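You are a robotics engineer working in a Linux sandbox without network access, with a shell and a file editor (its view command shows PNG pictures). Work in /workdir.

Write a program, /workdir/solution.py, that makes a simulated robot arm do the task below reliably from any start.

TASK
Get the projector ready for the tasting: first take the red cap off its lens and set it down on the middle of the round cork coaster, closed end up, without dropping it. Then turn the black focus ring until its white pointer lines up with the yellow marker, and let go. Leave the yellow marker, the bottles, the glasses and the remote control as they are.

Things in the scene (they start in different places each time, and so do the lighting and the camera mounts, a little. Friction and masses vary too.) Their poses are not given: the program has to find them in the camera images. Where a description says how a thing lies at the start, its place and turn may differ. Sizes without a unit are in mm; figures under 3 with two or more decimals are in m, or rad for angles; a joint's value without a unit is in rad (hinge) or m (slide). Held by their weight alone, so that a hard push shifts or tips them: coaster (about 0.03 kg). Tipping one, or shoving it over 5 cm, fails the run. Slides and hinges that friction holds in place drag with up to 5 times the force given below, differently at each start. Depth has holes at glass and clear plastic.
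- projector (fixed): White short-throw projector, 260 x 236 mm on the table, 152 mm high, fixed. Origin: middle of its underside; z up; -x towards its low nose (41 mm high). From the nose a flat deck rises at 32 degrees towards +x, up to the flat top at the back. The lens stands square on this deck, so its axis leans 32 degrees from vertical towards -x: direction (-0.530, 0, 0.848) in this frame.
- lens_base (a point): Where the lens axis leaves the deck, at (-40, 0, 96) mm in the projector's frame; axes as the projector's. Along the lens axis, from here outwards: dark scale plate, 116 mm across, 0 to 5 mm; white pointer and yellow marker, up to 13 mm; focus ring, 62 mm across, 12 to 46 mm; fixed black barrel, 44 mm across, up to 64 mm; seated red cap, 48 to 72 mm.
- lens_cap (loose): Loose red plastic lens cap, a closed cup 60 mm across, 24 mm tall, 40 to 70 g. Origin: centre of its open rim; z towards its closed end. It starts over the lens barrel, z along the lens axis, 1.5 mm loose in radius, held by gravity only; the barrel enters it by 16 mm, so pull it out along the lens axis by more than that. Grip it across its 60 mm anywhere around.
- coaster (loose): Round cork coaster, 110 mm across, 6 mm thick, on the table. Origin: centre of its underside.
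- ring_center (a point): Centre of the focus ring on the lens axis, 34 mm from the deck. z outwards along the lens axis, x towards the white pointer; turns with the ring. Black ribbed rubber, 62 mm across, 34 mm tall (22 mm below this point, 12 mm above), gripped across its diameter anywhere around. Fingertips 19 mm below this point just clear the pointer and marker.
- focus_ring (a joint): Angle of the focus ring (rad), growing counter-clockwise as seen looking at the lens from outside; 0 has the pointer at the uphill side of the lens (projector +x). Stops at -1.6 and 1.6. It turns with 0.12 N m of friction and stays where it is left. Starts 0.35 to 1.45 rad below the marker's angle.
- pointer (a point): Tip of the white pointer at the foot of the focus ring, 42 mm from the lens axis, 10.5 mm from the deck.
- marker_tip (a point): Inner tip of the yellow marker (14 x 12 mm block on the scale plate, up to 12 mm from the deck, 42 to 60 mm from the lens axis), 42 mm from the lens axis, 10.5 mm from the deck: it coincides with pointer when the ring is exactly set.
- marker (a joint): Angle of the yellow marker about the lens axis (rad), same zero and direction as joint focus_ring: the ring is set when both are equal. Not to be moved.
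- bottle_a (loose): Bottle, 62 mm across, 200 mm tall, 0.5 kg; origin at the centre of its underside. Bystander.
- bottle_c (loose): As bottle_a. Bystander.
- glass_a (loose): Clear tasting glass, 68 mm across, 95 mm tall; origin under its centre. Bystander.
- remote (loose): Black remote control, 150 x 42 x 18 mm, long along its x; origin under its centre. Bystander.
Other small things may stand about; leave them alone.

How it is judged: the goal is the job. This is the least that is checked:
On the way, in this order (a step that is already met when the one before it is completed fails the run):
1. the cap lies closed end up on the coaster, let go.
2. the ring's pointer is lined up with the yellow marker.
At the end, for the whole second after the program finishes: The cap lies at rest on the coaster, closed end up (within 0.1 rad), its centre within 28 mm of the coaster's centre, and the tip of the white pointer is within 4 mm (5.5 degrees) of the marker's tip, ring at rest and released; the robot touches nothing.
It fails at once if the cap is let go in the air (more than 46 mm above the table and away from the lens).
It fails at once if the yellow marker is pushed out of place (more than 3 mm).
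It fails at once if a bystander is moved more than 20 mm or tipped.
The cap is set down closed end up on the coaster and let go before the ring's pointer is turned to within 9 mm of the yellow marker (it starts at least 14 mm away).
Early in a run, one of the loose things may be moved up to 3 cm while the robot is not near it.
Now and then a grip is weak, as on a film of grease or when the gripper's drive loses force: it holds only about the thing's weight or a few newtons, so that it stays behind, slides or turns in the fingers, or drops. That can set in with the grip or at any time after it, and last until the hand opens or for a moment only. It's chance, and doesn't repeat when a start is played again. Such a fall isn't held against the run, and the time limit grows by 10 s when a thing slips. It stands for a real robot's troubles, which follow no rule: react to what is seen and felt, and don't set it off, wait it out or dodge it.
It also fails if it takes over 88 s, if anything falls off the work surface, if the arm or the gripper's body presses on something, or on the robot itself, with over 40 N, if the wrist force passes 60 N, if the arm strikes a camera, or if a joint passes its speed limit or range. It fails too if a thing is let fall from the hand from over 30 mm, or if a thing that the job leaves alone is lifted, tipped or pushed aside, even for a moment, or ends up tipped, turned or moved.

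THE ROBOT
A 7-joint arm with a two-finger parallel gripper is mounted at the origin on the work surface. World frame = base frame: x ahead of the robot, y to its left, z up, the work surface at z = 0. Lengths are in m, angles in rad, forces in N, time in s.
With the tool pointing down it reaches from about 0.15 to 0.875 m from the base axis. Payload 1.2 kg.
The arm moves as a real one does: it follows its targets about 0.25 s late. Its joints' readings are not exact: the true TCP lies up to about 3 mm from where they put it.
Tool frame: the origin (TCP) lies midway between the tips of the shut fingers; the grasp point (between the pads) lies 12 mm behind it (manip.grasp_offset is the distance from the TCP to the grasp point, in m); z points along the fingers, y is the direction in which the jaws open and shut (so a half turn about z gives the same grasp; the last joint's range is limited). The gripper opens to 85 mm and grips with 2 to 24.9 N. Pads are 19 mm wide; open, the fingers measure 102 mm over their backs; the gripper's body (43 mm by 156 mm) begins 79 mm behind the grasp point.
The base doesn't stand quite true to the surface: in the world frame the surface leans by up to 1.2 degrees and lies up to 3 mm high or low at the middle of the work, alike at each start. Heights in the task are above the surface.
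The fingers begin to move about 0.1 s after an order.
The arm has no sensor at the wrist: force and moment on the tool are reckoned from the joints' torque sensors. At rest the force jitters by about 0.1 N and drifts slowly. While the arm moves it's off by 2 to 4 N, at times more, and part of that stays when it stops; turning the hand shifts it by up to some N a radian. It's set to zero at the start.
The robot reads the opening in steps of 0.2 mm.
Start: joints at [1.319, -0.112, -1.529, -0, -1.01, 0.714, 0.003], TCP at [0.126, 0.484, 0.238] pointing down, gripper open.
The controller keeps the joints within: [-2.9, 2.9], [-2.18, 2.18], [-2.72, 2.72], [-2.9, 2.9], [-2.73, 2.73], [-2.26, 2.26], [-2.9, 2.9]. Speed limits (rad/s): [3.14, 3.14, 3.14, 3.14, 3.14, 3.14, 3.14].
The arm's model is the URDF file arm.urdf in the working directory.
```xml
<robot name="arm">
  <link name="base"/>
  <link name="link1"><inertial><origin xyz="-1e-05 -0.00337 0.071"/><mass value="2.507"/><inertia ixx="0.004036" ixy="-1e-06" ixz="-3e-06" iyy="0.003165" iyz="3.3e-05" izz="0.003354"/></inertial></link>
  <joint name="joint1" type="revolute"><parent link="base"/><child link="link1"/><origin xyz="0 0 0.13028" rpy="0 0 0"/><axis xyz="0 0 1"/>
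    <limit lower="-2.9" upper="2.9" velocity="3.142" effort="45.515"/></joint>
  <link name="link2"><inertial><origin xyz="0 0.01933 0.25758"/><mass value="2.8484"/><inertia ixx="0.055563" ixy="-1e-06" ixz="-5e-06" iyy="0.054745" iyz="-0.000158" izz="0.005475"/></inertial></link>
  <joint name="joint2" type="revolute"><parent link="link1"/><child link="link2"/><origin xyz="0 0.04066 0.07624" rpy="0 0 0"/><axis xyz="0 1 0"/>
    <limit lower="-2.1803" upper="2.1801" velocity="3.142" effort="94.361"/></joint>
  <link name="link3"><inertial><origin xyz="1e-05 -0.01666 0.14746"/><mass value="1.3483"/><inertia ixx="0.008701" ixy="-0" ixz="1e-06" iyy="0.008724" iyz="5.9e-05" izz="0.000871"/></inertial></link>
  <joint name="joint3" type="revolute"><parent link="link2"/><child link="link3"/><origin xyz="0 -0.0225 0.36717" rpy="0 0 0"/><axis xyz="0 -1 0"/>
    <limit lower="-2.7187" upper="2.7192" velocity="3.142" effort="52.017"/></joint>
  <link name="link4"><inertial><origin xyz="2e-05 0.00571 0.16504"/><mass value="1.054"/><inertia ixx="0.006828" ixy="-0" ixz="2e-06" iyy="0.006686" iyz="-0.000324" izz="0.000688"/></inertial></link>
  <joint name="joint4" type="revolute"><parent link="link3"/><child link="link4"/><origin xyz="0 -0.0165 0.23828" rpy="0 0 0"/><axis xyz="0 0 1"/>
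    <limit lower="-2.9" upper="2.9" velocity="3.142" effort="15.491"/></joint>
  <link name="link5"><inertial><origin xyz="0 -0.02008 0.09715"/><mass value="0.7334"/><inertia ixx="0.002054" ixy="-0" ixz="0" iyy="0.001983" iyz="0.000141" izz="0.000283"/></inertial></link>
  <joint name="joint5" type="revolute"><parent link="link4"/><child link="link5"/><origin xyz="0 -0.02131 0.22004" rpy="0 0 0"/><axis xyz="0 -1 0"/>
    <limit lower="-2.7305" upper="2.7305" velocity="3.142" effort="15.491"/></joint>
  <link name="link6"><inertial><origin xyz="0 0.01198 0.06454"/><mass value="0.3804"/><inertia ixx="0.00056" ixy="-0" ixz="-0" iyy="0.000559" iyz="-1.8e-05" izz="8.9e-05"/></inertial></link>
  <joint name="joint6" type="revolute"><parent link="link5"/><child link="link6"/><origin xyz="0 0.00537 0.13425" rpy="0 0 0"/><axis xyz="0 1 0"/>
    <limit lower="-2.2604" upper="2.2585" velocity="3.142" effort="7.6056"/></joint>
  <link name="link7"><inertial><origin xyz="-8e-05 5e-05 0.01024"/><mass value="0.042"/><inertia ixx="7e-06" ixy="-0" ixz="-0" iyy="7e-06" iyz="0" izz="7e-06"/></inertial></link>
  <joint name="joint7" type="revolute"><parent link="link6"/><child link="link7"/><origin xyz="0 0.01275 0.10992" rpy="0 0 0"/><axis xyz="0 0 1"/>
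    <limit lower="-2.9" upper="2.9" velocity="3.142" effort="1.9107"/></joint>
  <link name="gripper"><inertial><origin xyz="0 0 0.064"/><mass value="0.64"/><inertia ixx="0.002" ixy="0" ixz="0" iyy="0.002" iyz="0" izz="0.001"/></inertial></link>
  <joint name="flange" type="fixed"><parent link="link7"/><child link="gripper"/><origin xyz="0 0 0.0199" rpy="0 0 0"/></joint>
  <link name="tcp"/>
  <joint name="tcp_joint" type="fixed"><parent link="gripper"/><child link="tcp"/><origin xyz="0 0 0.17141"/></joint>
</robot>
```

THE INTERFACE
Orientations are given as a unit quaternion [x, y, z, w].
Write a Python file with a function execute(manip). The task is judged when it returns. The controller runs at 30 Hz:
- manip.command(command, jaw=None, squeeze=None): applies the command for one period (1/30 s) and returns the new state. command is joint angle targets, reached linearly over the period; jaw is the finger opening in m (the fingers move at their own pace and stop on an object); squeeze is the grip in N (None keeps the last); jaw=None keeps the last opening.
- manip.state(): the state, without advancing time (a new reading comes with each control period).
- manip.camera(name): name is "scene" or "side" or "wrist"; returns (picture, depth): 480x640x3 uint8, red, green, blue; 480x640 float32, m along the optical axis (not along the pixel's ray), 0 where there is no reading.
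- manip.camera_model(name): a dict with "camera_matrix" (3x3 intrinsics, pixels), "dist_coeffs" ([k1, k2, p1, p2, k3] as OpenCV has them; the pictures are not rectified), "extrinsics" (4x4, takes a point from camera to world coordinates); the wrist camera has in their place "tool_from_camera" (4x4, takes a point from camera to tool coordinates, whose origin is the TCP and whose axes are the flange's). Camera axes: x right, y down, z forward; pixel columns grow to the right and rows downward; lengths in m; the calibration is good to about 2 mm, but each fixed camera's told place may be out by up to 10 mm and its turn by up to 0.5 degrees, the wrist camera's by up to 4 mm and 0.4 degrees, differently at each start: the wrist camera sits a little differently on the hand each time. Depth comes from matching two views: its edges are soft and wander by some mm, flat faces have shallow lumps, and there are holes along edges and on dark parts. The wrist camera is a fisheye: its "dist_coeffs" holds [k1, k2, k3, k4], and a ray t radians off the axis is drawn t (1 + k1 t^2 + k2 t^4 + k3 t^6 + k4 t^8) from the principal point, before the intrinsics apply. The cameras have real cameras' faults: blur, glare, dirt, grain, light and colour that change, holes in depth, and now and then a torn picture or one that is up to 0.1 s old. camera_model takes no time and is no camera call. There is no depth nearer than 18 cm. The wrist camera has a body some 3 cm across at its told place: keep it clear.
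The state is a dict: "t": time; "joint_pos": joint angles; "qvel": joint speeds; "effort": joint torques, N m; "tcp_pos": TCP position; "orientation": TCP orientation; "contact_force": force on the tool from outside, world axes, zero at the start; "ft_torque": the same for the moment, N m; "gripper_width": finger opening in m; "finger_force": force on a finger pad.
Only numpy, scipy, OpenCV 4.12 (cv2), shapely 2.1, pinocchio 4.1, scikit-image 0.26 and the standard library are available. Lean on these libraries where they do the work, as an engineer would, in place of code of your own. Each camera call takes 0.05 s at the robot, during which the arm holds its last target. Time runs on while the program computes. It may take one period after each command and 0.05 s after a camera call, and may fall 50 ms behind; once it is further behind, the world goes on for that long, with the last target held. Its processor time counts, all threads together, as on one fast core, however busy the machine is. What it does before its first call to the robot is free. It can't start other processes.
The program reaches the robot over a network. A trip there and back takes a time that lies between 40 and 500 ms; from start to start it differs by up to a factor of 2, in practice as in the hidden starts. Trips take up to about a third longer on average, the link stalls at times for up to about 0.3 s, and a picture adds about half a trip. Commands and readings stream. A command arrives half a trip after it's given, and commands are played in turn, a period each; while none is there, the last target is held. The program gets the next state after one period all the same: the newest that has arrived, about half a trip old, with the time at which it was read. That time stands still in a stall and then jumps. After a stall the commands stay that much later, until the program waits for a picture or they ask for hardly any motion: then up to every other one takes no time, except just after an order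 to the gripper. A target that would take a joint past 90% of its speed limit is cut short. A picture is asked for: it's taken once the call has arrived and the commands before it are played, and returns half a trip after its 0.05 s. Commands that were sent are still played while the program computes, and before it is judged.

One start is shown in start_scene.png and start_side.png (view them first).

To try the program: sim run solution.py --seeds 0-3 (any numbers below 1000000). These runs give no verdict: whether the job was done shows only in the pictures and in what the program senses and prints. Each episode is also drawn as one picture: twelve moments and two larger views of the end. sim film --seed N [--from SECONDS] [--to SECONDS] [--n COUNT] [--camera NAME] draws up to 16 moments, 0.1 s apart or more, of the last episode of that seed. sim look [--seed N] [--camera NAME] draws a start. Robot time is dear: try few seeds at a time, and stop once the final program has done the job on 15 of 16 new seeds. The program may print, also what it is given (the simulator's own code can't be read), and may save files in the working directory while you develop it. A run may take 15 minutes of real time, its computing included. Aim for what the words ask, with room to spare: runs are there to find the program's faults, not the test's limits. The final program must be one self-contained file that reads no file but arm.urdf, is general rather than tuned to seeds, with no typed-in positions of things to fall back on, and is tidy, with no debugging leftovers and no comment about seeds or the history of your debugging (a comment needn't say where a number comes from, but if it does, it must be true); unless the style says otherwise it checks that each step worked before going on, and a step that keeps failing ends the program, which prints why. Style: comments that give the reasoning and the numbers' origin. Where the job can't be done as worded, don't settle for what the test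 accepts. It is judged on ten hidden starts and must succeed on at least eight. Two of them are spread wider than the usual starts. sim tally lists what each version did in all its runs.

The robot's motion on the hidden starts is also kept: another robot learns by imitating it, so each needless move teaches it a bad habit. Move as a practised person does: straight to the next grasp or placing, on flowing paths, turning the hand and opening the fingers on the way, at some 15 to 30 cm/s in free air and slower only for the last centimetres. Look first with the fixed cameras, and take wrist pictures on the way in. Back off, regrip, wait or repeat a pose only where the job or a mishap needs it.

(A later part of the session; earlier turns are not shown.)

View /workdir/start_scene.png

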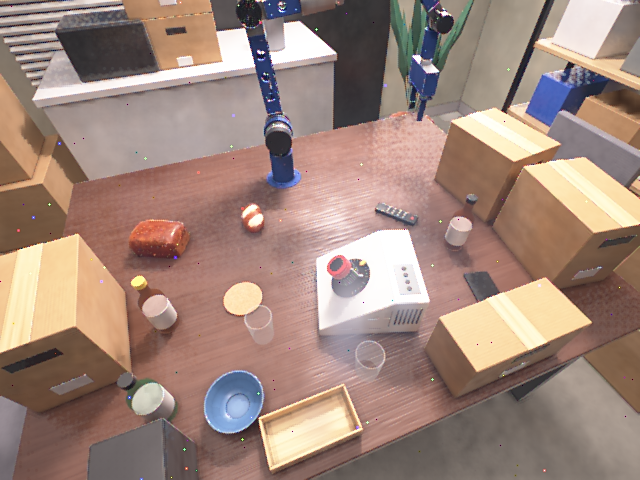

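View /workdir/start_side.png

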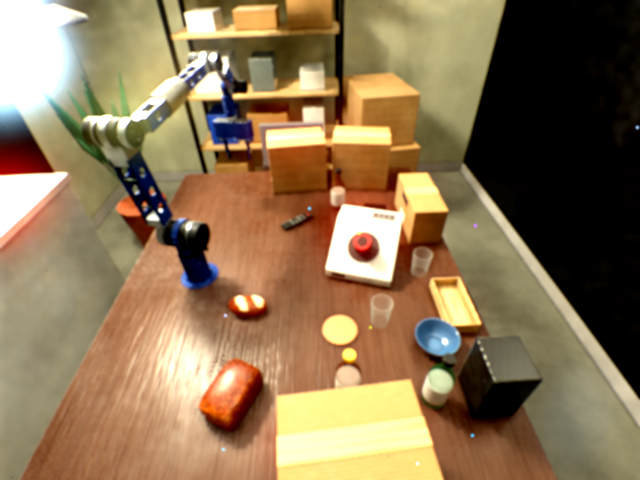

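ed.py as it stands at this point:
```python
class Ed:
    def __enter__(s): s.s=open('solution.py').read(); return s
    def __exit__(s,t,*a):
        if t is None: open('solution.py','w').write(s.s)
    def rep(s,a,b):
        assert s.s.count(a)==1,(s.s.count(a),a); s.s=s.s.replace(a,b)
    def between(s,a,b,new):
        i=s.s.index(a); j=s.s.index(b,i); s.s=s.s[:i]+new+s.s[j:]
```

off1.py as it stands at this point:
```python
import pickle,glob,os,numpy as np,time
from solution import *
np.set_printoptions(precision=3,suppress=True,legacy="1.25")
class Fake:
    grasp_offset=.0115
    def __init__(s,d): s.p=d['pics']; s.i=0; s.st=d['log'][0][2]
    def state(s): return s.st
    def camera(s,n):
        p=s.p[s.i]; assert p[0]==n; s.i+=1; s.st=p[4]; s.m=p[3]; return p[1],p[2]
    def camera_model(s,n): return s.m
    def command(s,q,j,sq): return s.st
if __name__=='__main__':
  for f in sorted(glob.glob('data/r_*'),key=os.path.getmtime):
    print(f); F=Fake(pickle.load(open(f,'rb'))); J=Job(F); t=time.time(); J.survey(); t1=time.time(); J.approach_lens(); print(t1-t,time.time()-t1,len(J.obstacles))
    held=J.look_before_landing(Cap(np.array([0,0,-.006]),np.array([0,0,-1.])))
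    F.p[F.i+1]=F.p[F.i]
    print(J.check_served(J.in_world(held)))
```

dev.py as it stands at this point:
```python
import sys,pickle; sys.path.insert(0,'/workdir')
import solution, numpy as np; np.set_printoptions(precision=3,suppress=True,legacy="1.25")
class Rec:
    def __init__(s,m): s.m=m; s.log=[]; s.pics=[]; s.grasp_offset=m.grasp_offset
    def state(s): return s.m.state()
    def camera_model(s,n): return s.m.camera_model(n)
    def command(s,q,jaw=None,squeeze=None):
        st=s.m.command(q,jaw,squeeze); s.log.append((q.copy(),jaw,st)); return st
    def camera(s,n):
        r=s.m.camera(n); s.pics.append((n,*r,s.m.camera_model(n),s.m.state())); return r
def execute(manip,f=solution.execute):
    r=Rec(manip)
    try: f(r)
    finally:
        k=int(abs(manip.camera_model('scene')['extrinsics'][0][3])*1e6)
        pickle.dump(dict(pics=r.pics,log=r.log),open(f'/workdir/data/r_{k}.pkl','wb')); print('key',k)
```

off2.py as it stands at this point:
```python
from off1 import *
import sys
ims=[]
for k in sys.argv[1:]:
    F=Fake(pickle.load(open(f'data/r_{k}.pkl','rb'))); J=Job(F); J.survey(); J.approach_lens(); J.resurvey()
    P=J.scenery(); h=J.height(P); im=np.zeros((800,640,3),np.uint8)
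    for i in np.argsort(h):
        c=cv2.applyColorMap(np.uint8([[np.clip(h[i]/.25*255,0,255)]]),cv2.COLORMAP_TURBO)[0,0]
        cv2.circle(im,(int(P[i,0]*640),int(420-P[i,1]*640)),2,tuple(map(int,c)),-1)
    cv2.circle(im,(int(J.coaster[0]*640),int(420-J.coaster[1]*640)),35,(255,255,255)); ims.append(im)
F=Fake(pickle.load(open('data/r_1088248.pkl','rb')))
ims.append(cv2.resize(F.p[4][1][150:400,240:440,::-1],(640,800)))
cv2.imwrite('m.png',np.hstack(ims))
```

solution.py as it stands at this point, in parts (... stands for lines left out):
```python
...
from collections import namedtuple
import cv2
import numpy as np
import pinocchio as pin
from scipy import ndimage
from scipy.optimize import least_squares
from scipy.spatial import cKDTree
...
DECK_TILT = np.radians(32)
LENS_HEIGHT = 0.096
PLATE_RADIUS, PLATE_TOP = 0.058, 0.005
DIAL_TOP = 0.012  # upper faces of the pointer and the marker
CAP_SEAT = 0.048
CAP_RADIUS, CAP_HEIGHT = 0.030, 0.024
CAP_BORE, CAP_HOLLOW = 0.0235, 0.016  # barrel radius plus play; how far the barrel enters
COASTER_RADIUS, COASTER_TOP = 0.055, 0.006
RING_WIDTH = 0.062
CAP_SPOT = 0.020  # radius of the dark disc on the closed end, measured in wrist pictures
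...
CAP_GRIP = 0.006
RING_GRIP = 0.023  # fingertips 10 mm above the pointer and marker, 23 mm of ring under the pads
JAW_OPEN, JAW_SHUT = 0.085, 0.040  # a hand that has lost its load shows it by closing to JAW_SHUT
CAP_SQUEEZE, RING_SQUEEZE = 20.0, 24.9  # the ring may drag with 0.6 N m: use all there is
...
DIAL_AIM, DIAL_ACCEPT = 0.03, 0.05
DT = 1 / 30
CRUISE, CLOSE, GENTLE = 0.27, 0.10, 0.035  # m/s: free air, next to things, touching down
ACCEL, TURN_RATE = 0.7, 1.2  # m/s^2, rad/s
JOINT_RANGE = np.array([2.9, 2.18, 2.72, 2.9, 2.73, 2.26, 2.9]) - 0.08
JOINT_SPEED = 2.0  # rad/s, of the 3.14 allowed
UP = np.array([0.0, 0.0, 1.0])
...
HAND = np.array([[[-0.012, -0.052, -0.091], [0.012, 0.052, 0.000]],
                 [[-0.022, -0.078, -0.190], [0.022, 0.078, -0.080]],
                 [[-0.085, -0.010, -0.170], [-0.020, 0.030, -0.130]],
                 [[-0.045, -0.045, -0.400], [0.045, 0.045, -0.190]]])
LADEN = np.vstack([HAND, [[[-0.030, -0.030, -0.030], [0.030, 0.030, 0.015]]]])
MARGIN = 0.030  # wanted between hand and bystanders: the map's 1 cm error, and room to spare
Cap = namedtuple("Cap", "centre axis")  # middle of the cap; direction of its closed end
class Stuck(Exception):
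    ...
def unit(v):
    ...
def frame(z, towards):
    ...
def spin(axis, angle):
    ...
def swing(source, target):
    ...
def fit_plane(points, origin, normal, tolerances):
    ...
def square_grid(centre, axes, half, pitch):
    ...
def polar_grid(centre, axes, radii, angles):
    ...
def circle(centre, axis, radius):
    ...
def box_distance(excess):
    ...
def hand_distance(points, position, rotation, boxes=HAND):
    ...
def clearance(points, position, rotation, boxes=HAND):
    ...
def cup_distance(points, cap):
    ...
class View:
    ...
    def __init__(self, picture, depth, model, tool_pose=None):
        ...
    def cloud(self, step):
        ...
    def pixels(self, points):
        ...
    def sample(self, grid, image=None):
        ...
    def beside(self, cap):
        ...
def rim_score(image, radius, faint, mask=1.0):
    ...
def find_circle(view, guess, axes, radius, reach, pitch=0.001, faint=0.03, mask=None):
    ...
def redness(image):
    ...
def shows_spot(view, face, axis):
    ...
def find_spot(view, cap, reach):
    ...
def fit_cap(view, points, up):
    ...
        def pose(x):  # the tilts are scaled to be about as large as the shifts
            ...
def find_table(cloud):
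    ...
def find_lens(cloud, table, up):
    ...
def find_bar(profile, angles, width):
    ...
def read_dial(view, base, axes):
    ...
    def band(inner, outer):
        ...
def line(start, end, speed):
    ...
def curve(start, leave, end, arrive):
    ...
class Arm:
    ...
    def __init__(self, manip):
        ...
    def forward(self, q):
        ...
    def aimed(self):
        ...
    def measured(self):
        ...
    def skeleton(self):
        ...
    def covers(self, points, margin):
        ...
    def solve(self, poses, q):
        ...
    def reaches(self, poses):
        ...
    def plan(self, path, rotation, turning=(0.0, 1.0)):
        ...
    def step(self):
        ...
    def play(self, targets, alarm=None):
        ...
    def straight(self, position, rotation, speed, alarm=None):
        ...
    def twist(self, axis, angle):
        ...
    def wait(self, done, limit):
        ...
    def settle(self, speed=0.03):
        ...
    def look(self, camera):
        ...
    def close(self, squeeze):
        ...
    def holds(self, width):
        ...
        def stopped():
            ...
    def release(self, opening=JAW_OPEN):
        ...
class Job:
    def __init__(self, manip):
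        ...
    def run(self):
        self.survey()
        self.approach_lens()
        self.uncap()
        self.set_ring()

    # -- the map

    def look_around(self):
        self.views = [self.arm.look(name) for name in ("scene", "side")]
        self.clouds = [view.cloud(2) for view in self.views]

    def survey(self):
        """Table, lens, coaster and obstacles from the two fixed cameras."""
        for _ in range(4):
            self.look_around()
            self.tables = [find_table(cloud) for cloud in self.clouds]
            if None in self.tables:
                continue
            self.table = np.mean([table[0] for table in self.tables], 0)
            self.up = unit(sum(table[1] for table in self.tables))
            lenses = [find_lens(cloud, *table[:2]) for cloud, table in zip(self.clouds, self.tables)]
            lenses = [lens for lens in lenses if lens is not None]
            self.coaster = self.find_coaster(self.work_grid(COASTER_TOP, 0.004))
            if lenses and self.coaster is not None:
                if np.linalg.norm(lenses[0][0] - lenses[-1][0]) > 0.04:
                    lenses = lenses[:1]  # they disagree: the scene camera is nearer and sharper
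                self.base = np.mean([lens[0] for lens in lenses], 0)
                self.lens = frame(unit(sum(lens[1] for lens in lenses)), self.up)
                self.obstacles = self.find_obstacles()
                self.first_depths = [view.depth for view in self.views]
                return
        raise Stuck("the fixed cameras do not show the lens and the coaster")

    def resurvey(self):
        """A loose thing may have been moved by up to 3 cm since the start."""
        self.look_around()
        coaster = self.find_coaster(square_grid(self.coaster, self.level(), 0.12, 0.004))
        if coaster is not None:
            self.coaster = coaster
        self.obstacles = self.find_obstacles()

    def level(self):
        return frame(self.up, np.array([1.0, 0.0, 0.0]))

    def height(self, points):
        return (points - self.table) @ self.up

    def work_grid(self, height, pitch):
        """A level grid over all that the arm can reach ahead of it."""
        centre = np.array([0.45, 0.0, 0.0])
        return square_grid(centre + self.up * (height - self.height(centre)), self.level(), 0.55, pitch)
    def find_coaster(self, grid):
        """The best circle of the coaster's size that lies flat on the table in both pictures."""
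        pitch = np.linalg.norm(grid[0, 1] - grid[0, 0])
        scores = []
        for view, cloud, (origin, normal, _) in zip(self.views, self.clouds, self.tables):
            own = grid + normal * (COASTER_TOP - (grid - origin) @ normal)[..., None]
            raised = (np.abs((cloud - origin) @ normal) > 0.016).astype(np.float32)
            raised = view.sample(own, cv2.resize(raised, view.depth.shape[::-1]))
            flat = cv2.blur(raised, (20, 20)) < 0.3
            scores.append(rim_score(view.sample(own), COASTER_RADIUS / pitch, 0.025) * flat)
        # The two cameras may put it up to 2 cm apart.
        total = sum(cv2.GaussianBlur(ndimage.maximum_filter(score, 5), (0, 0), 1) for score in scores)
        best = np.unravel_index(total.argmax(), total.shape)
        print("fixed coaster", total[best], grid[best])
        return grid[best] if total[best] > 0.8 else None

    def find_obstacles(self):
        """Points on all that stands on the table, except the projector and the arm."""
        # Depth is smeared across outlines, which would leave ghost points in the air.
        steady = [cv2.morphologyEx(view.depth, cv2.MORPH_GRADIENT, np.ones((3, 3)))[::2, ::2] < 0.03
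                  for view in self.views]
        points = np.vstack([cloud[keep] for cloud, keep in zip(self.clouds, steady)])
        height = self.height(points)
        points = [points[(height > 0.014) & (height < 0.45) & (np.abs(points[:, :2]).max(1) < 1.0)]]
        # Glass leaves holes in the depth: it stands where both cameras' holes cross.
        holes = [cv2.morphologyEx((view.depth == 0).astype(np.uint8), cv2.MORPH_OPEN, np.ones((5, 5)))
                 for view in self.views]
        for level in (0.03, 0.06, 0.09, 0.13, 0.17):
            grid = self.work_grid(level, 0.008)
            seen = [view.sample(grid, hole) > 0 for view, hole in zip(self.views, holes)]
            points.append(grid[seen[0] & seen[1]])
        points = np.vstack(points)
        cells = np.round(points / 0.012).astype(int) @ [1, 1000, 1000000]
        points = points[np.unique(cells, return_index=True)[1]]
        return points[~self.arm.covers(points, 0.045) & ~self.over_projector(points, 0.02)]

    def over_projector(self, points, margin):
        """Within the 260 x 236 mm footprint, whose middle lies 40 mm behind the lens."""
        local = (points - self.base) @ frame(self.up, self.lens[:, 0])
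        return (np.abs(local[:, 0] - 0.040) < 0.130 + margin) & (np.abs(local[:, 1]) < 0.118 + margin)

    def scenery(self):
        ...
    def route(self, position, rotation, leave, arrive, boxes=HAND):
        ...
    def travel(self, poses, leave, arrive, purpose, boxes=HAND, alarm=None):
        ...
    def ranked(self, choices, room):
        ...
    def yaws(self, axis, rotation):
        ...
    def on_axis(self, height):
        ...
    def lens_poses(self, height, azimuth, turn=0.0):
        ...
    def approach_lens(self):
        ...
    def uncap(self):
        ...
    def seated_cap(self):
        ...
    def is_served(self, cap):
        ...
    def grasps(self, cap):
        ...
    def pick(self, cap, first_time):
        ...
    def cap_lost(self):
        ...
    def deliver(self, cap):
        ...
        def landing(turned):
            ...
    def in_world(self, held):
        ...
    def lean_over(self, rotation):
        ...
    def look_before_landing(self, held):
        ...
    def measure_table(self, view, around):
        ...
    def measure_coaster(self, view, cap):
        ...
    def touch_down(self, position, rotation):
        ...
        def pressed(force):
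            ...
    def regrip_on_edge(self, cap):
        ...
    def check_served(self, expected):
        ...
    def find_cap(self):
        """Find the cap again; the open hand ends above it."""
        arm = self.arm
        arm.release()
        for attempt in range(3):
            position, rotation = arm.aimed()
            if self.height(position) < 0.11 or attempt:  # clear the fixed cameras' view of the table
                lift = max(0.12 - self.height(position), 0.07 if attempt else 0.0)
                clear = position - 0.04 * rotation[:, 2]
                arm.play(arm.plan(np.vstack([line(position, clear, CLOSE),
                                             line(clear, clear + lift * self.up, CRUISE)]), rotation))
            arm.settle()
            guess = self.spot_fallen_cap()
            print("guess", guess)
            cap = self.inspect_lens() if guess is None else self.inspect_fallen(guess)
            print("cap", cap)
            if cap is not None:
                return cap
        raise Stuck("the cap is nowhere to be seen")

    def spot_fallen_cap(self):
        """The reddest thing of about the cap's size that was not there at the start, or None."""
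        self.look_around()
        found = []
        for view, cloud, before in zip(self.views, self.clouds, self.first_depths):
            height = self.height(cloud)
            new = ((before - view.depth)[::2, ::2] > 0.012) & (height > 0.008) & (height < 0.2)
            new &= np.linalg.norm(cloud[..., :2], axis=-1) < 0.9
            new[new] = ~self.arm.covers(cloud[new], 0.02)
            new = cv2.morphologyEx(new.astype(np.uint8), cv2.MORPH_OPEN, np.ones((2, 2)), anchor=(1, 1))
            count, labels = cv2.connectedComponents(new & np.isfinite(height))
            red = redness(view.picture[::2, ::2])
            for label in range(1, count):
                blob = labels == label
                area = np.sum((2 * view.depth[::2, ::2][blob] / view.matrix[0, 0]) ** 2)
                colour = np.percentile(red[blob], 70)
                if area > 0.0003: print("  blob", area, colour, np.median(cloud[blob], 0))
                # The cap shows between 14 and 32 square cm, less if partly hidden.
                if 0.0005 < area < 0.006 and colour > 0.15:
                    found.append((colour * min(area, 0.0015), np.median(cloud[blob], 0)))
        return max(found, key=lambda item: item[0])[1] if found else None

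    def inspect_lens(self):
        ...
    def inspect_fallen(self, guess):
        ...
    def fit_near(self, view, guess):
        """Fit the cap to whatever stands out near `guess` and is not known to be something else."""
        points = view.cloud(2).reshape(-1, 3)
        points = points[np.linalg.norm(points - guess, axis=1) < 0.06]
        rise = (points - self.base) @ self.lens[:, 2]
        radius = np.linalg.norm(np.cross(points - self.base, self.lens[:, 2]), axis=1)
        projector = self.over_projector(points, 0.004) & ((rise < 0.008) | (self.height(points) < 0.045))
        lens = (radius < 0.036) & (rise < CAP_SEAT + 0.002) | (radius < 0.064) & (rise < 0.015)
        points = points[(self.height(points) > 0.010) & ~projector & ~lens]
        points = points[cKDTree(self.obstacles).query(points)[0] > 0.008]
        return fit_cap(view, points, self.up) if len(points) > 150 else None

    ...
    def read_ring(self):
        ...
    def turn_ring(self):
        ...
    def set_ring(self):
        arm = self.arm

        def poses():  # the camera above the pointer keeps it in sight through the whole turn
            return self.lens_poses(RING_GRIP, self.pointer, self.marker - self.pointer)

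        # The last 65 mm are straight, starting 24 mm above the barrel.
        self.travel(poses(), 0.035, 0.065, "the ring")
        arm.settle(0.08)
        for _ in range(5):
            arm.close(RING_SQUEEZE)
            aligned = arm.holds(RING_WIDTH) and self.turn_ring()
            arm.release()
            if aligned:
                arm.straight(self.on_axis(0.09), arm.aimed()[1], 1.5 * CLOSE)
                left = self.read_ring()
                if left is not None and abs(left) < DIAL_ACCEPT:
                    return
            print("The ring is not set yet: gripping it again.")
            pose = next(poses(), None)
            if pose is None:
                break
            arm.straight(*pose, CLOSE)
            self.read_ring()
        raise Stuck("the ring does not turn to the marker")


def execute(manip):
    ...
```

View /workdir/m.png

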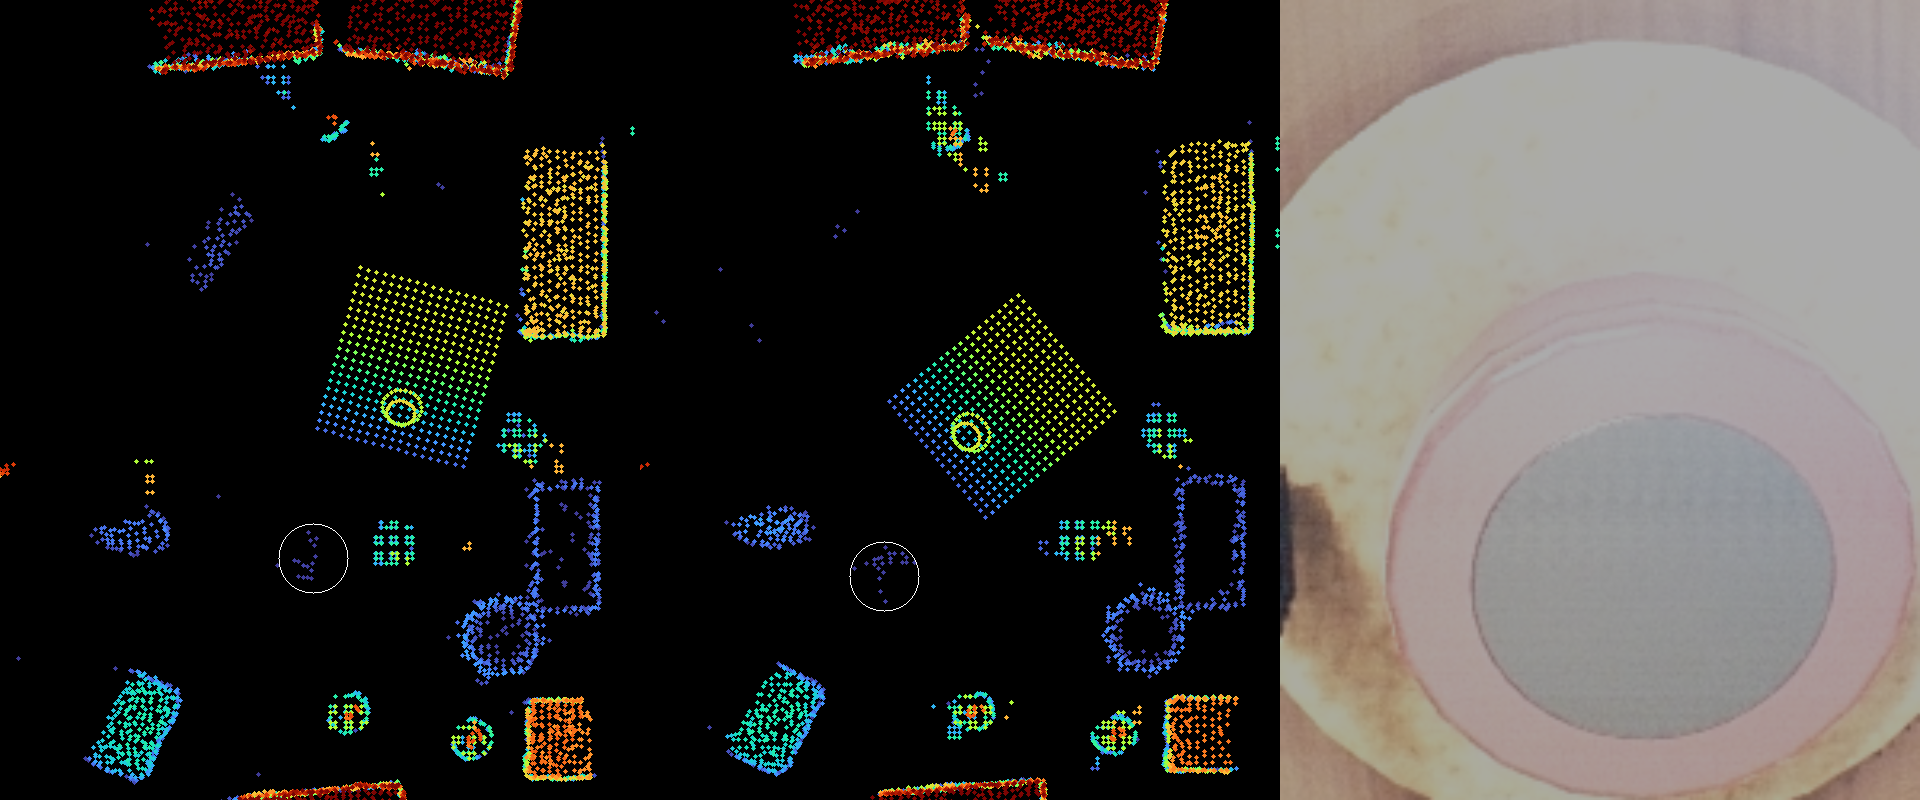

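```bash
cd /workdir; python3 - <<'E'
from ed import Ed
with Ed() as e:
    e.between('    def look_around','    def resurvey','''    def look_around(self):
        """Both fixed cameras' views, each tilted and lifted so that they agree on the table."""
        self.views = [self.arm.look(name) for name in ("scene", "side")]
        if self.levelling is None:
            tables = [find_table(view.cloud(4)) for view in self.views]
            if None in tables:
                return False
            self.table = np.mean([table[0] for table in tables], 0)
            self.up = unit(sum(table[1] for table in tables))
            self.levelling = []
            for origin, normal, _ in tables:
                tilt = swing(normal, self.up)
                shift = origin - self.height(origin) * self.up - tilt @ origin
                self.levelling.append(pin.SE3(tilt, shift).homogeneous)
        for view, levelling in zip(self.views, self.levelling):
            view.pose = levelling @ view.pose
        self.clouds = [view.cloud(2) for view in self.views]
        return True

    def survey(self):
        """Table, lens, coaster and obstacles from the two fixed cameras."""
        for _ in range(4):
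            self.levelling = None
            if not self.look_around():
                continue
            lenses = [find_lens(cloud, self.table, self.up) for cloud in self.clouds]
            lenses = [lens for lens in lenses if lens is not None]
            self.coaster = self.find_coaster(self.work_grid(COASTER_TOP, 0.004))
            if lenses and self.coaster is not None:
                if np.linalg.norm(lenses[0][0] - lenses[-1][0]) > 0.04:
                    lenses = lenses[:1]  # they disagree: the scene camera is nearer and sharper
                self.base = np.mean([lens[0] for lens in lenses], 0)
                self.lens = frame(unit(sum(lens[1] for lens in lenses)), self.up)
                self.obstacles = self.find_obstacles()
                self.first_depths = [view.depth for view in self.views]
                return
        raise Stuck("the fixed cameras do not show the lens and the coaster")

''')
    e.between('        for view, cloud, (origin, normal, _) in zip','        # The two cameras may','''        for view, cloud in zip(self.views, self.clouds):
            raised = (np.abs(self.height(cloud)) > 0.016).astype(np.float32)
            raised = view.sample(grid, cv2.resize(raised, view.depth.shape[::-1]))
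            flat = cv2.blur(raised, (20, 20)) < 0.3
            scores.append(rim_score(view.sample(grid), COASTER_RADIUS / pitch, 0.025) * flat)
''')
    e.between('        # Glass leaves holes','    def over_projector','''        # Glass leaves holes in the depth. It stands where both cameras' holes cross, all the way
        # from the table up to a glass's 95 mm.
        holes = [cv2.morphologyEx((view.depth == 0).astype(np.uint8), cv2.MORPH_OPEN, np.ones((5, 5)))
                 for view in self.views]
        standing = True
        for level in (0.035, 0.06, 0.08):
            grid = self.work_grid(level, 0.008)
            seen = [view.sample(grid, hole) > 0 for view, hole in zip(self.views, holes)]
            crossing = seen[0] & seen[1] & standing
            standing = ndimage.binary_dilation(crossing)
            points.append(grid[crossing] + 0.015 * self.up)
        points = np.vstack(points)
        cells = np.round(points / 0.012).astype(int) @ [1, 1000, 1000000]
        points = points[np.unique(cells, return_index=True)[1]]
        on_coaster = np.linalg.norm(points - self.coaster, axis=1) < COASTER_RADIUS + 0.005
        points = points[~(self.arm.covers(points, 0.045) | self.over_projector(points, 0.02) | on_coaster)]
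        return points[cKDTree(points).query(points, k=5)[0][:, -1] < 0.02]  # stray points are noise

''')
    e.rep("""except the projector and the arm.""","""except projector, coaster and arm.""")
E
cat > t.py <<'E'
from off1 import *
import solution as S
F=Fake(pickle.load(open('data/r_1088248.pkl','rb'))); J=Job(F); J.survey(); J.approach_lens()
held=J.look_before_landing(Cap(np.array([0,0,-.006]),np.array([0,0,-1.])))
v=J.arm.look('wrist'); c=J.in_world(held); print(J.height(c.centre))
for dz in (-.006,-.003,0,.003,.006):
  print(dz,[round(find_circle(v,J.coaster+(.024+dz)*J.up,J.level(),r,.02,p,f)[1],2) for r,p,f in ((.02,.0006,.012),(.02,.001,.012),(.02,.001,.025),(.0195,.001,.012),(.03,.001,.012))])
g=square_grid(J.coaster+.024*J.up,J.level(),.04,.0001); im=v.sample(g); cv2.circle(im,(400,400),200,(0,0,255)); cv2.imwrite('m2.png',im[...,::-1])
E
python3 t.py; python3 off2.py 1103708 1091059 >/dev/null; python3 -c "
import cv2,numpy as np
cv2.imwrite('m.png',np.hstack([cv2.imread('m.png')[:,:1280],cv2.imread('m2.png')[:800]]))"
```

View /workdir/m.png

```text
fixed coaster 1.6907171 [ 0.41  -0.188  0.011]
route 1 0.03 [0.06  0.056]
   bars 0.9581914 0.7005377
lens 0.8350000381469727 (-0.7218073506308664, 0.589887786122686) [-5.112 -0.934  0.   ]
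held [0.802 0.583 0.408] [ 1.109 -1.165 -0.   ]
coaster 0.38059210777282715 [  4.893 -22.073  -0.235]
0.01526302376631871
-0.006 [0.69, 0.78, 0.57, 0.69, 0.61]
-0.003 [0.8, 0.82, 0.62, 0.77, 0.6]
0 [0.83, 0.82, 0.62, 0.81, 0.54]
0.003 [0.77, 0.81, 0.6, 0.84, 0.51]
0.006 [0.59, 0.72, 0.52, 0.8, 0.51]
```

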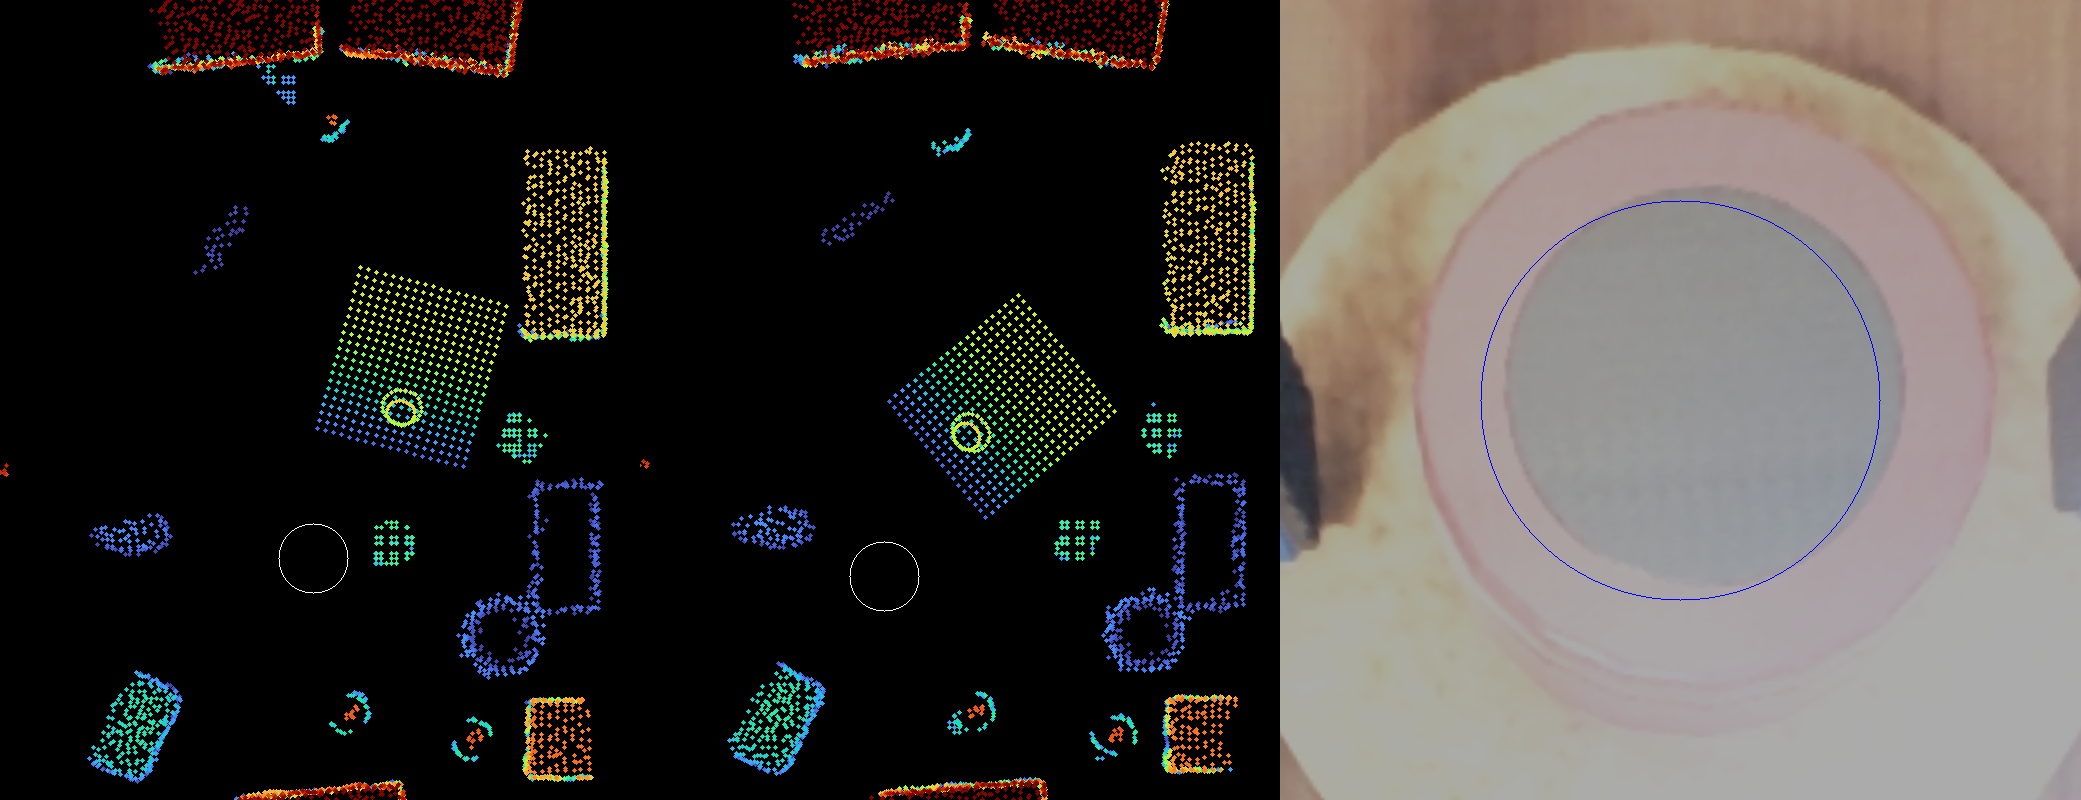

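```bash
cd /workdir; cat >> t.py <<'E'
for ang in (0,.3,.8,1.57):
  for f in (frame(J.up,spin(J.up,ang)@v.pose[:3,0]),):
    r=find_circle(v,J.coaster+.024*J.up,f,.02,.02,.0006,.012); print(ang,r[1],(r[0]-J.coaster)*1e3)
g=square_grid(J.coaster+.024*J.up,frame(J.up,v.pose[:3,0]),.0424,.0006); im=v.sample(g); s=rim_score(im,.02/.0006,.012)
print(im.shape,s.max())
E
python3 t.py | tail -5; python3 off1.py | grep -A8 1088248
```

```text
0 0.8354297876358032 [ 3.006 -1.635 23.927]
0.3 0.8287848830223083 [ 2.998 -1.627 23.928]
0.8 0.8343310356140137 [ 3.004 -1.636 23.927]
1.57 0.8355935215950012 [ 3.006 -1.636 23.927]
(143, 143, 3) 0.8354298
data/r_1088248.pkl
fixed coaster 1.6907171 [ 0.41  -0.188  0.011]
route 1 0.03 [0.06  0.056]
   bars 0.9581914 0.7005377
lens 0.8350000381469727 (-0.7218073506308664, 0.589887786122686) [-5.112 -0.934  0.   ]
0.26598215103149414 0.0694894790649414 9763
held [0.802 0.583 0.408] [ 1.109 -1.165 -0.   ]
coaster 0.38059210777282715 [  4.893 -22.073  -0.235]
placed 0.29023247957229614 [ 2.613  2.032 11.953]
Traceback (most recent call last):
  File "/workdir/off1.py", line 15, in <module>
    held=J.look_before_landing(Cap(np.array([0,0,-.006]),np.array([0,0,-1.])))
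  File "/workdir/solution.py", line 858, in look_before_landing
    view = arm.look("wrist")
  File "/workdir/solution.py", line 495, in look
    picture, depth = self.manip.camera(camera)
                     ~~~~~~~~~~~~~~~~~^^^^^^^^
  File "/workdir/off1.py", line 9, in camera
    p=s.p[s.i]; assert p[0]==n; s.i+=1; s.st=p[4]; s.m=p[3]; return p[1],p[2]
                       ^^^^^^^
AssertionError
```

```bash
cd /workdir; wc -l solution.py; grep -n "^def \|^class " solution.py | wc -l; python3 - <<'E'
from ed import Ed
with Ed() as e:
    e.between('        # Glass leaves holes','        points = np.vstack(points)\n','''        # Glass leaves holes in the depth: it stands where both cameras' holes cross. Unrelated
        # holes cross too, so a crossing counts only if it rests on something lower.
        holes = [cv2.morphologyEx((view.depth == 0).astype(np.uint8), cv2.MORPH_OPEN, np.ones((5, 5)))
                 for view in self.views]
        for level in (0.035, 0.065, 0.09, 0.125, 0.16):
            grid = self.work_grid(level, 0.008)
            seen = [view.sample(grid, hole) > 0 for view, hole in zip(self.views, holes)]
            crossing = grid[seen[0] & seen[1]]
            if level > 0.04:
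                below = cKDTree(np.vstack(points), balanced_tree=False)
                crossing = crossing[below.query(crossing - 0.04 * self.up)[0] < 0.02]
            points.append(crossing)
''')
E
python3 off2.py 1103708 1091059 >/dev/null
cat > fault.py <<'E'
import sys,json; sys.path.insert(0,'/workdir')
import dev, solution, numpy as np
CFG=json.load(open('/workdir/fault.json'))
class Fault:
    """Overrides the jaw during chosen grips: (grip number, delay after contact, opening, duration)."""
    def __init__(s,m,plan): s.m=m; s.plan=plan; s.n=0; s.shut=False; s.t0=None; s.grasp_offset=m.grasp_offset
    def __getattr__(s,a): return getattr(s.m,a)
    def command(s,q,jaw=None,squeeze=None):
        st=s.m.state(); shut=jaw<.05
        if shut and not s.shut: s.n+=1; s.t0=None
        s.shut=shut
        if shut and s.t0 is None and st['finger_force']>1.5: s.t0=st['t']
        for n,delay,kind,dur in s.plan:
            if n==s.n and shut and s.t0 is not None and delay<=st['t']-s.t0<delay+dur:
                if kind=='weak': squeeze=2.0
                else: jaw=kind
        return s.m.command(q,jaw,squeeze)
def execute(manip): dev.execute(manip,lambda r: solution.execute(Fault(r,CFG)))
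E
echo '[[1,1.2,0.064,0.3]]' > fault.json; sim run fault.py --seeds 4 | grep -v bars; echo '[[1,0.0,0.063,1.1],[3,0,"weak",9]]' > fault.json; sim run fault.py --seeds 10| grep -v bars
```

View /workdir/m.png

```text
1087 solution.py
29
seed 4: ran (27.75 s, 0.57 s of it while the program computed)
  peaks (forces smoothed over 0.04 s; joint_speed as a share of its limit): {'wrist_N': 10.54, 'joint_speed': 0.5}
  printed:
    fixed coaster 1.7266374 [ 0.47  -0.208  0.007]
    route 1 0.03 [0.06  0.056]
    lens 0.8937316536903381 (-0.5538535535254198, 0.3046497268126738) [ 0.06  -1.063  0.   ]
    fixed coaster 1.6844537 [ 0.49  -0.216  0.007]
    route 1 0.0044 [0.015 0.054]
    The cap is not on the coaster yet: looking for it.
      blob 0.0007974283709290903 0.0 [-0.724  0.38   0.215]
      blob 0.0004470161400970143 0.0 [-0.713  0.336  0.216]
      blob 0.0003877627137216785 0.024649477 [-0.717  0.481  0.091]
      blob 0.0003645325616255367 0.022438131 [-0.697  0.32   0.074]
      blob 0.0024838443806946718 0.24528302 [ 0.549 -0.128  0.02 ]
      blob 0.001468032618438547 0.91365093 [ 0.557 -0.151  0.018]
    guess [ 0.557 -0.151  0.018]
    route 1 -0.0003 [0.06  0.026]
       fit 96 False (1.0, Cap(centre=array([ 0.544, -0.136,  0.005]), axis=array([0.032, 0.   , 0.999])))
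       fit 890 True (0.5177304964539007, Cap(centre=array([ 0.544, -0.136,  0.005]), axis=array([-0.026,  0.003, -1.   ])))
       fit 398 False (0.8439716312056738, Cap(centre=array([ 0.542, -0.134,  0.01 ]), axis=array([-0.285,  0.06 ,  0.957])))
       fit 395 False (0.83451536643026, Cap(centre=array([ 0.547, -0.137,  0.009]), axis=array([ 0.202, -0.26 ,  0.944])))
    cap Cap(centre=array([ 0.544, -0.136,  0.005]), axis=array([0.032, 0.   , 0.999]))
    route 4 0.0004 [0.026 0.04 ]
    route 1 -0.0 [0.023 0.055]
    held [0.817 0.849 0.612] [-0.35   0.476 -0.   ]
    coaster 0.432293176651001 [ 5.285  7.132 -0.093]
    touch 0.005 [ 0.172 -0.195  3.173] 5.6688975103408685
    placed 0.840785026550293 [-0.432  0.193 12.013]
    coaster 0.574067234992981 [ 0.256  0.28  -0.005]
    route 1 0.0054 [0.056 0.024]
    dial 24.62 0.6717863082885742 (0.30314780419604914, 0.32133278722845493) [ 0.99  -0.749  5.   ]
    dial 26.33 0.9585269093513489 (0.2959789024468645, 0.31324954835940233) [0.891 0.038 5.   ]
    key 1103708
seed 4 drawn, picture: /workdir/pics/film_26_4.png
1 run
seed 10: ran (32.13 s, 0.24 s of it while the program computed)
  peaks (forces smoothed over 0.04 s; joint_speed as a share of its limit): {'wrist_N': 7.14, 'joint_speed': 0.38}
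  printed:
    fixed coaster 1.928889 [ 0.378 -0.224  0.008]
    route 1 0.03 [0.06  0.056]
    lens 0.8442783355712891 (-0.6267193789752853, 0.4055224263560331) [-14.844   4.787  -0.   ]
    fixed coaster 1.9299414 [ 0.382 -0.244  0.008]
    route 1 0.0062 [0.015 0.06 ]
    The cap is not on the coaster yet: looking for it.
      blob 0.0006442607980033403 0.0 [-0.833  0.023  0.208]
      blob 0.0004351256635133023 0.02383821 [-0.705 -0.017  0.065]
      blob 0.0006625603612438405 0.017964073 [-0.698 -0.028  0.039]
      blob 0.0003522984106831855 0.18709677 [ 0.361 -0.585  0.04 ]
    guess None
    route 1 0.03 [0.06  0.056]
    lens 0.8099149465560913 (-0.6071417334547796, 0.40354159958351543) [-0.932 -0.133 -0.   ]
    cap Cap(centre=array([ 0.511, -0.025,  0.139]), axis=array([-0.388, -0.339,  0.857]))
    route 1 0.0061 [0.015 0.06 ]
    held [0.957 0.841 0.578] [0.52  2.378 0.   ]
    coaster 0.5028976202011108 [-4.036 -8.836  0.018]
    touch 0.005 [ 0.04  -0.028  0.489] 4.364587305694224
    placed 0.9756275415420532 [ 1.109 -0.611 11.98 ]
    coaster 0.7908580303192139 [ 0.455 -0.458 -0.01 ]
    route 1 0.0078 [0.06  0.024]
    dial 24.10 0.6964402794837952 (-0.6079397710271301, 0.41380653261097433) [-0.115 -1.965  5.   ]
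    The ring is not set yet: gripping it again.
    dial 26.44 0.665120542049408 (-0.6272517595852524, 0.4061891445062455) [3.027 0.756 5.   ]
    dial 29.02 0.6782509088516235 (0.4250959609002924, 0.41345863470735833) [-0.002 -2.014  5.   ]
    dial 30.73 0.9523063898086548 (0.41984842322868654, 0.4079712118634847) [-0.079 -1.157  5.   ]
    key 1091059
seed 10 drawn, picture: /workdir/pics/film_27_10.png
1 run
```

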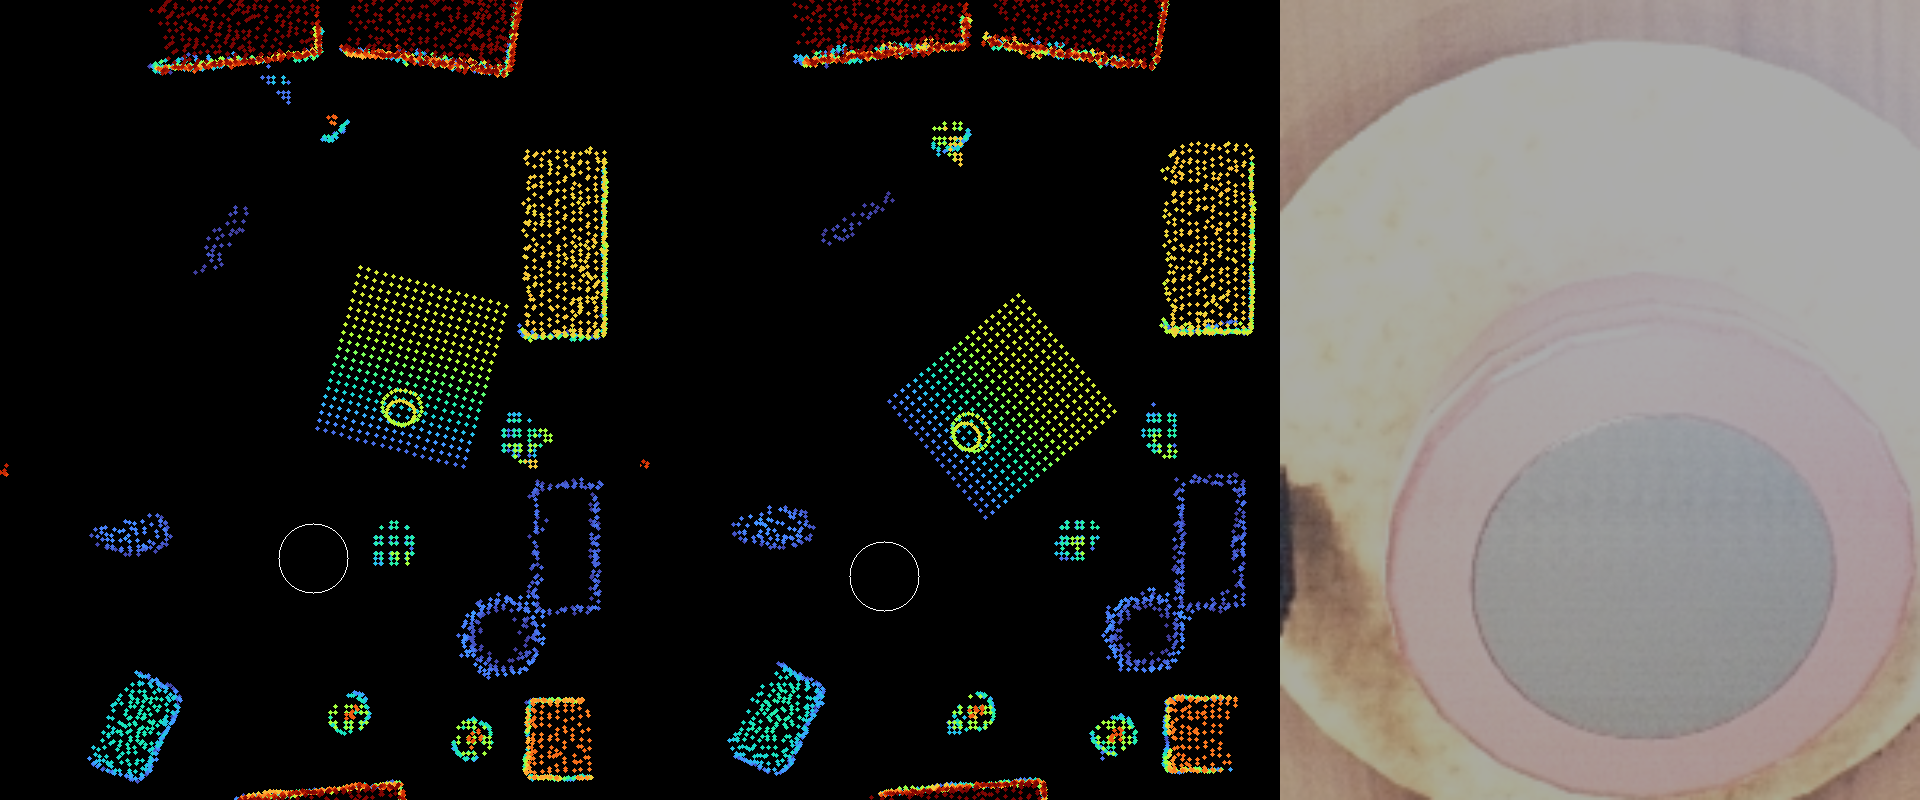

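```bash
cd /workdir; python3 - <<'E'
from ed import Ed
with Ed() as e:
    e.between('        for attempt in range(3):\n            position, rotation = arm.aimed()','    def spot_fallen_cap','''        ruled_out = []
        for attempt in range(5):
            position, rotation = arm.aimed()
            if self.height(position) < 0.10:  # so low, the hand may hide the cap from the fixed cameras
                clear = position - 0.04 * rotation[:, 2]
                above = clear + max(0.12 - self.height(clear), 0) * self.up
                arm.play(arm.plan(np.vstack([line(position, clear, CLOSE), line(clear, above, CRUISE)]), rotation))
            arm.settle()
            # A place is given up after two looks; the first may have caught the cap still rolling.
            guess = next((guess for guess in self.new_red_things()
                          if sum(np.linalg.norm(guess - old) < 0.04 for old in ruled_out) < 2), None)
            print("guess", guess)
            cap = self.inspect_lens() if guess is None else self.inspect_fallen(guess)
            print("cap", cap)
            if cap is not None:
                return cap
            if guess is not None:
                ruled_out.append(guess)
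        raise Stuck("the cap is nowhere to be seen")

''')
    e.rep('for attempt in range(5):\n            position','for _ in range(5):\n            position')
    e.rep('''    def spot_fallen_cap(self):
        """The reddest thing of about the cap's size that was not there at the start, or None."""''','''    def new_red_things(self):
        """Places of red things of about the cap's size that were not there at the start, best first."""''')
    e.rep('new &= np.linalg.norm(cloud[..., :2], axis=-1) < 0.9','new &= (np.linalg.norm(cloud[..., :2], axis=-1) < 0.9) & (cloud[..., 0] > 0)')
    e.rep('return max(found, key=lambda item: item[0])[1] if found else None\n\n    def inspect_lens','return [place for _, place in sorted(found, key=lambda item: -item[0])]\n\n    def inspect_lens')
    e.rep('''        return fit_cap(view, points, self.up) if len(points) > 150 else None
''','''        cap = fit_cap(view, points, self.up) if len(points) > 150 else None
        if cap is None:
            return None
        # Soft depth edges make the fit sink by a few mm, but the cap cannot be inside the table.
        upright = abs(cap.axis @ self.up)
        lowest = self.height(cap.centre) - upright * CAP_HEIGHT / 2 - np.sqrt(max(1 - upright ** 2, 0)) * CAP_RADIUS
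        return Cap(cap.centre - min(lowest, 0) * self.up, cap.axis)
''')
E
cat > flip.py <<'E'
import sys; sys.path.insert(0,'/workdir')
import dev, solution as S, numpy as np
cs,fc=S.Job.check_served,S.Job.find_cap; n=[0,0]
def check(s,e):
    n[0]+=1; r=cs(s,e); print('CHECK',r,s.arm.state['t']); return r and n[0]>1
def find(s):
    n[1]+=1; c=fc(s)
    return S.Cap(c.centre,-c.axis) if n[1]==1 else c
S.Job.check_served,S.Job.find_cap=check,find
def execute(m): n[:]=0,0; dev.execute(m)
E
sim run flip.py --seeds 12 | grep -v bars
```

```text
seed 12: ran (55.79 s, 0.86 s of it while the program computed)
  peaks (forces smoothed over 0.04 s; joint_speed as a share of its limit): {'wrist_N': 13.18, 'joint_speed': 0.48}
  printed:
    fixed coaster 1.933018 [ 0.39  -0.152  0.006]
    route 1 0.03 [0.06  0.056]
    lens 0.8515217304229736 (-0.5469753949190936, 0.05794874410224312) [ 2.055  4.181 -0.   ]
    fixed coaster 1.9423425 [ 0.378 -0.144  0.006]
    route 1 0.0098 [0.015 0.06 ]
    held [0.963 0.898 0.634] [ 1.765  0.06  -0.   ]
    coaster 0.5041947364807129 [-1.487  0.74   0.02 ]
    touch 0.005 [0.081 0.041 0.178] 3.692106725934277
    placed 0.9693803787231445 [ 0.999  0.017 11.987]
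    coaster 0.6261120438575745 [ 1.071  0.555 -0.018]
    CHECK True 10.65
    The cap is not on the coaster yet: looking for it.
      blob 0.000359899729004503 0.27780458 [ 0.223 -0.389  0.017]
      blob 0.0030827346073198526 0.4416728 [ 0.395 -0.137  0.026]
      blob 0.00033446528186182564 0.24085271 [0.42  0.561 0.17 ]
      blob 0.0007228066792919407 0.34375 [0.802 0.281 0.127]
      blob 0.00276593298128604 0.6791684 [ 0.376 -0.152  0.026]
    guess [ 0.376 -0.152  0.026]
    route 1 0.03 [0.06 0.06]
       fit 116 False (0.9912663755458515, Cap(centre=array([ 0.377, -0.144,  0.02 ]), axis=array([ 0.022, -0.001,  1.   ])))
       fit 977 True (0.5087336244541485, Cap(centre=array([ 0.377, -0.145,  0.02 ]), axis=array([-0.023,  0.009, -1.   ])))
       fit 432 False (0.8733624454148472, Cap(centre=array([ 0.38 , -0.145,  0.025]), axis=array([0.345, 0.049, 0.937])))
       fit 956 False (0.5065502183406113, Cap(centre=array([ 0.379, -0.144,  0.01 ]), axis=array([-0.966,  0.246, -0.074])))
    coaster 0.9116959571838379 [-0.366  0.042  0.005]
    cap Cap(centre=array([ 0.377, -0.144,  0.02 ]), axis=array([ 0.022, -0.001,  1.   ]))
    route 1 0.03 [0.06 0.06]
    route 1 0.03 [0.06 0.06]
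    touch 0.008 [ 0.033  0.498 -1.828] 4.590872858698446
    route 1 0.03 [0.06 0.06]
    touch 0.005 [0.139 3.17  7.4  ] 12.820656868614229
    placed 0.0 [ 2.256 -4.393 11.983]
    placed 0.0 [ 2.19  -4.425 11.984]
    CHECK False 29.4583
    The cap is not on the coaster yet: looking for it.
      blob 0.002831914430424603 0.5255063 [ 0.392 -0.138  0.018]
      blob 0.0018598555678399247 0.7424434 [ 0.383 -0.157  0.017]
    guess [ 0.383 -0.157  0.017]
    route 1 0.03 [0.06 0.06]
       fit 1085 True (0.5567226890756303, Cap(centre=array([ 0.38 , -0.146,  0.005]), axis=array([0.034, 0.016, 0.999])))
       fit 451 False (0.8256302521008403, Cap(centre=array([ 0.382, -0.144,  0.026]), axis=array([ 0.104, -0.232, -0.967])))
       fit 695 True (0.6239495798319328, Cap(centre=array([ 0.378, -0.144,  0.013]), axis=array([0.013, 0.019, 1.   ])))
       fit 689 True (0.6281512605042017, Cap(centre=array([ 0.379, -0.145,  0.013]), axis=array([0.034, 0.015, 0.999])))
    coaster 0.9086803197860718 [-1.309 -0.144  0.02 ]
    cap Cap(centre=array([ 0.382, -0.144,  0.026]), axis=array([ 0.104, -0.232, -0.967]))
    route 1 0.03 [0.06 0.06]
    route 1 0.03 [0.06 0.06]
    touch 0.005 [ 0.148 -0.445  4.268] 6.94573776768275
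    route 1 0.03 [0.06 0.06]
    touch 0.005 [ 0.106 -1.233  3.513] 11.147811414731569
    placed 0.7611448764801025 [ 3.395 -9.644 11.984]
    coaster 0.5180767774581909 [ 2.711  0.253 -0.041]
    CHECK True 47.1583
    route 1 0.0104 [0.06  0.024]
    dial 52.57 0.6172659397125244 (0.04532536715228254, 0.05541367258376794) [ 1.042 -0.03   5.   ]
    dial 54.30 0.934319794178009 (0.04020244565715406, 0.04880039049292367) [1.137 1.854 5.   ]
    key 1093881
seed 12 drawn, picture: /workdir/pics/film_28_12.png
1 run
```

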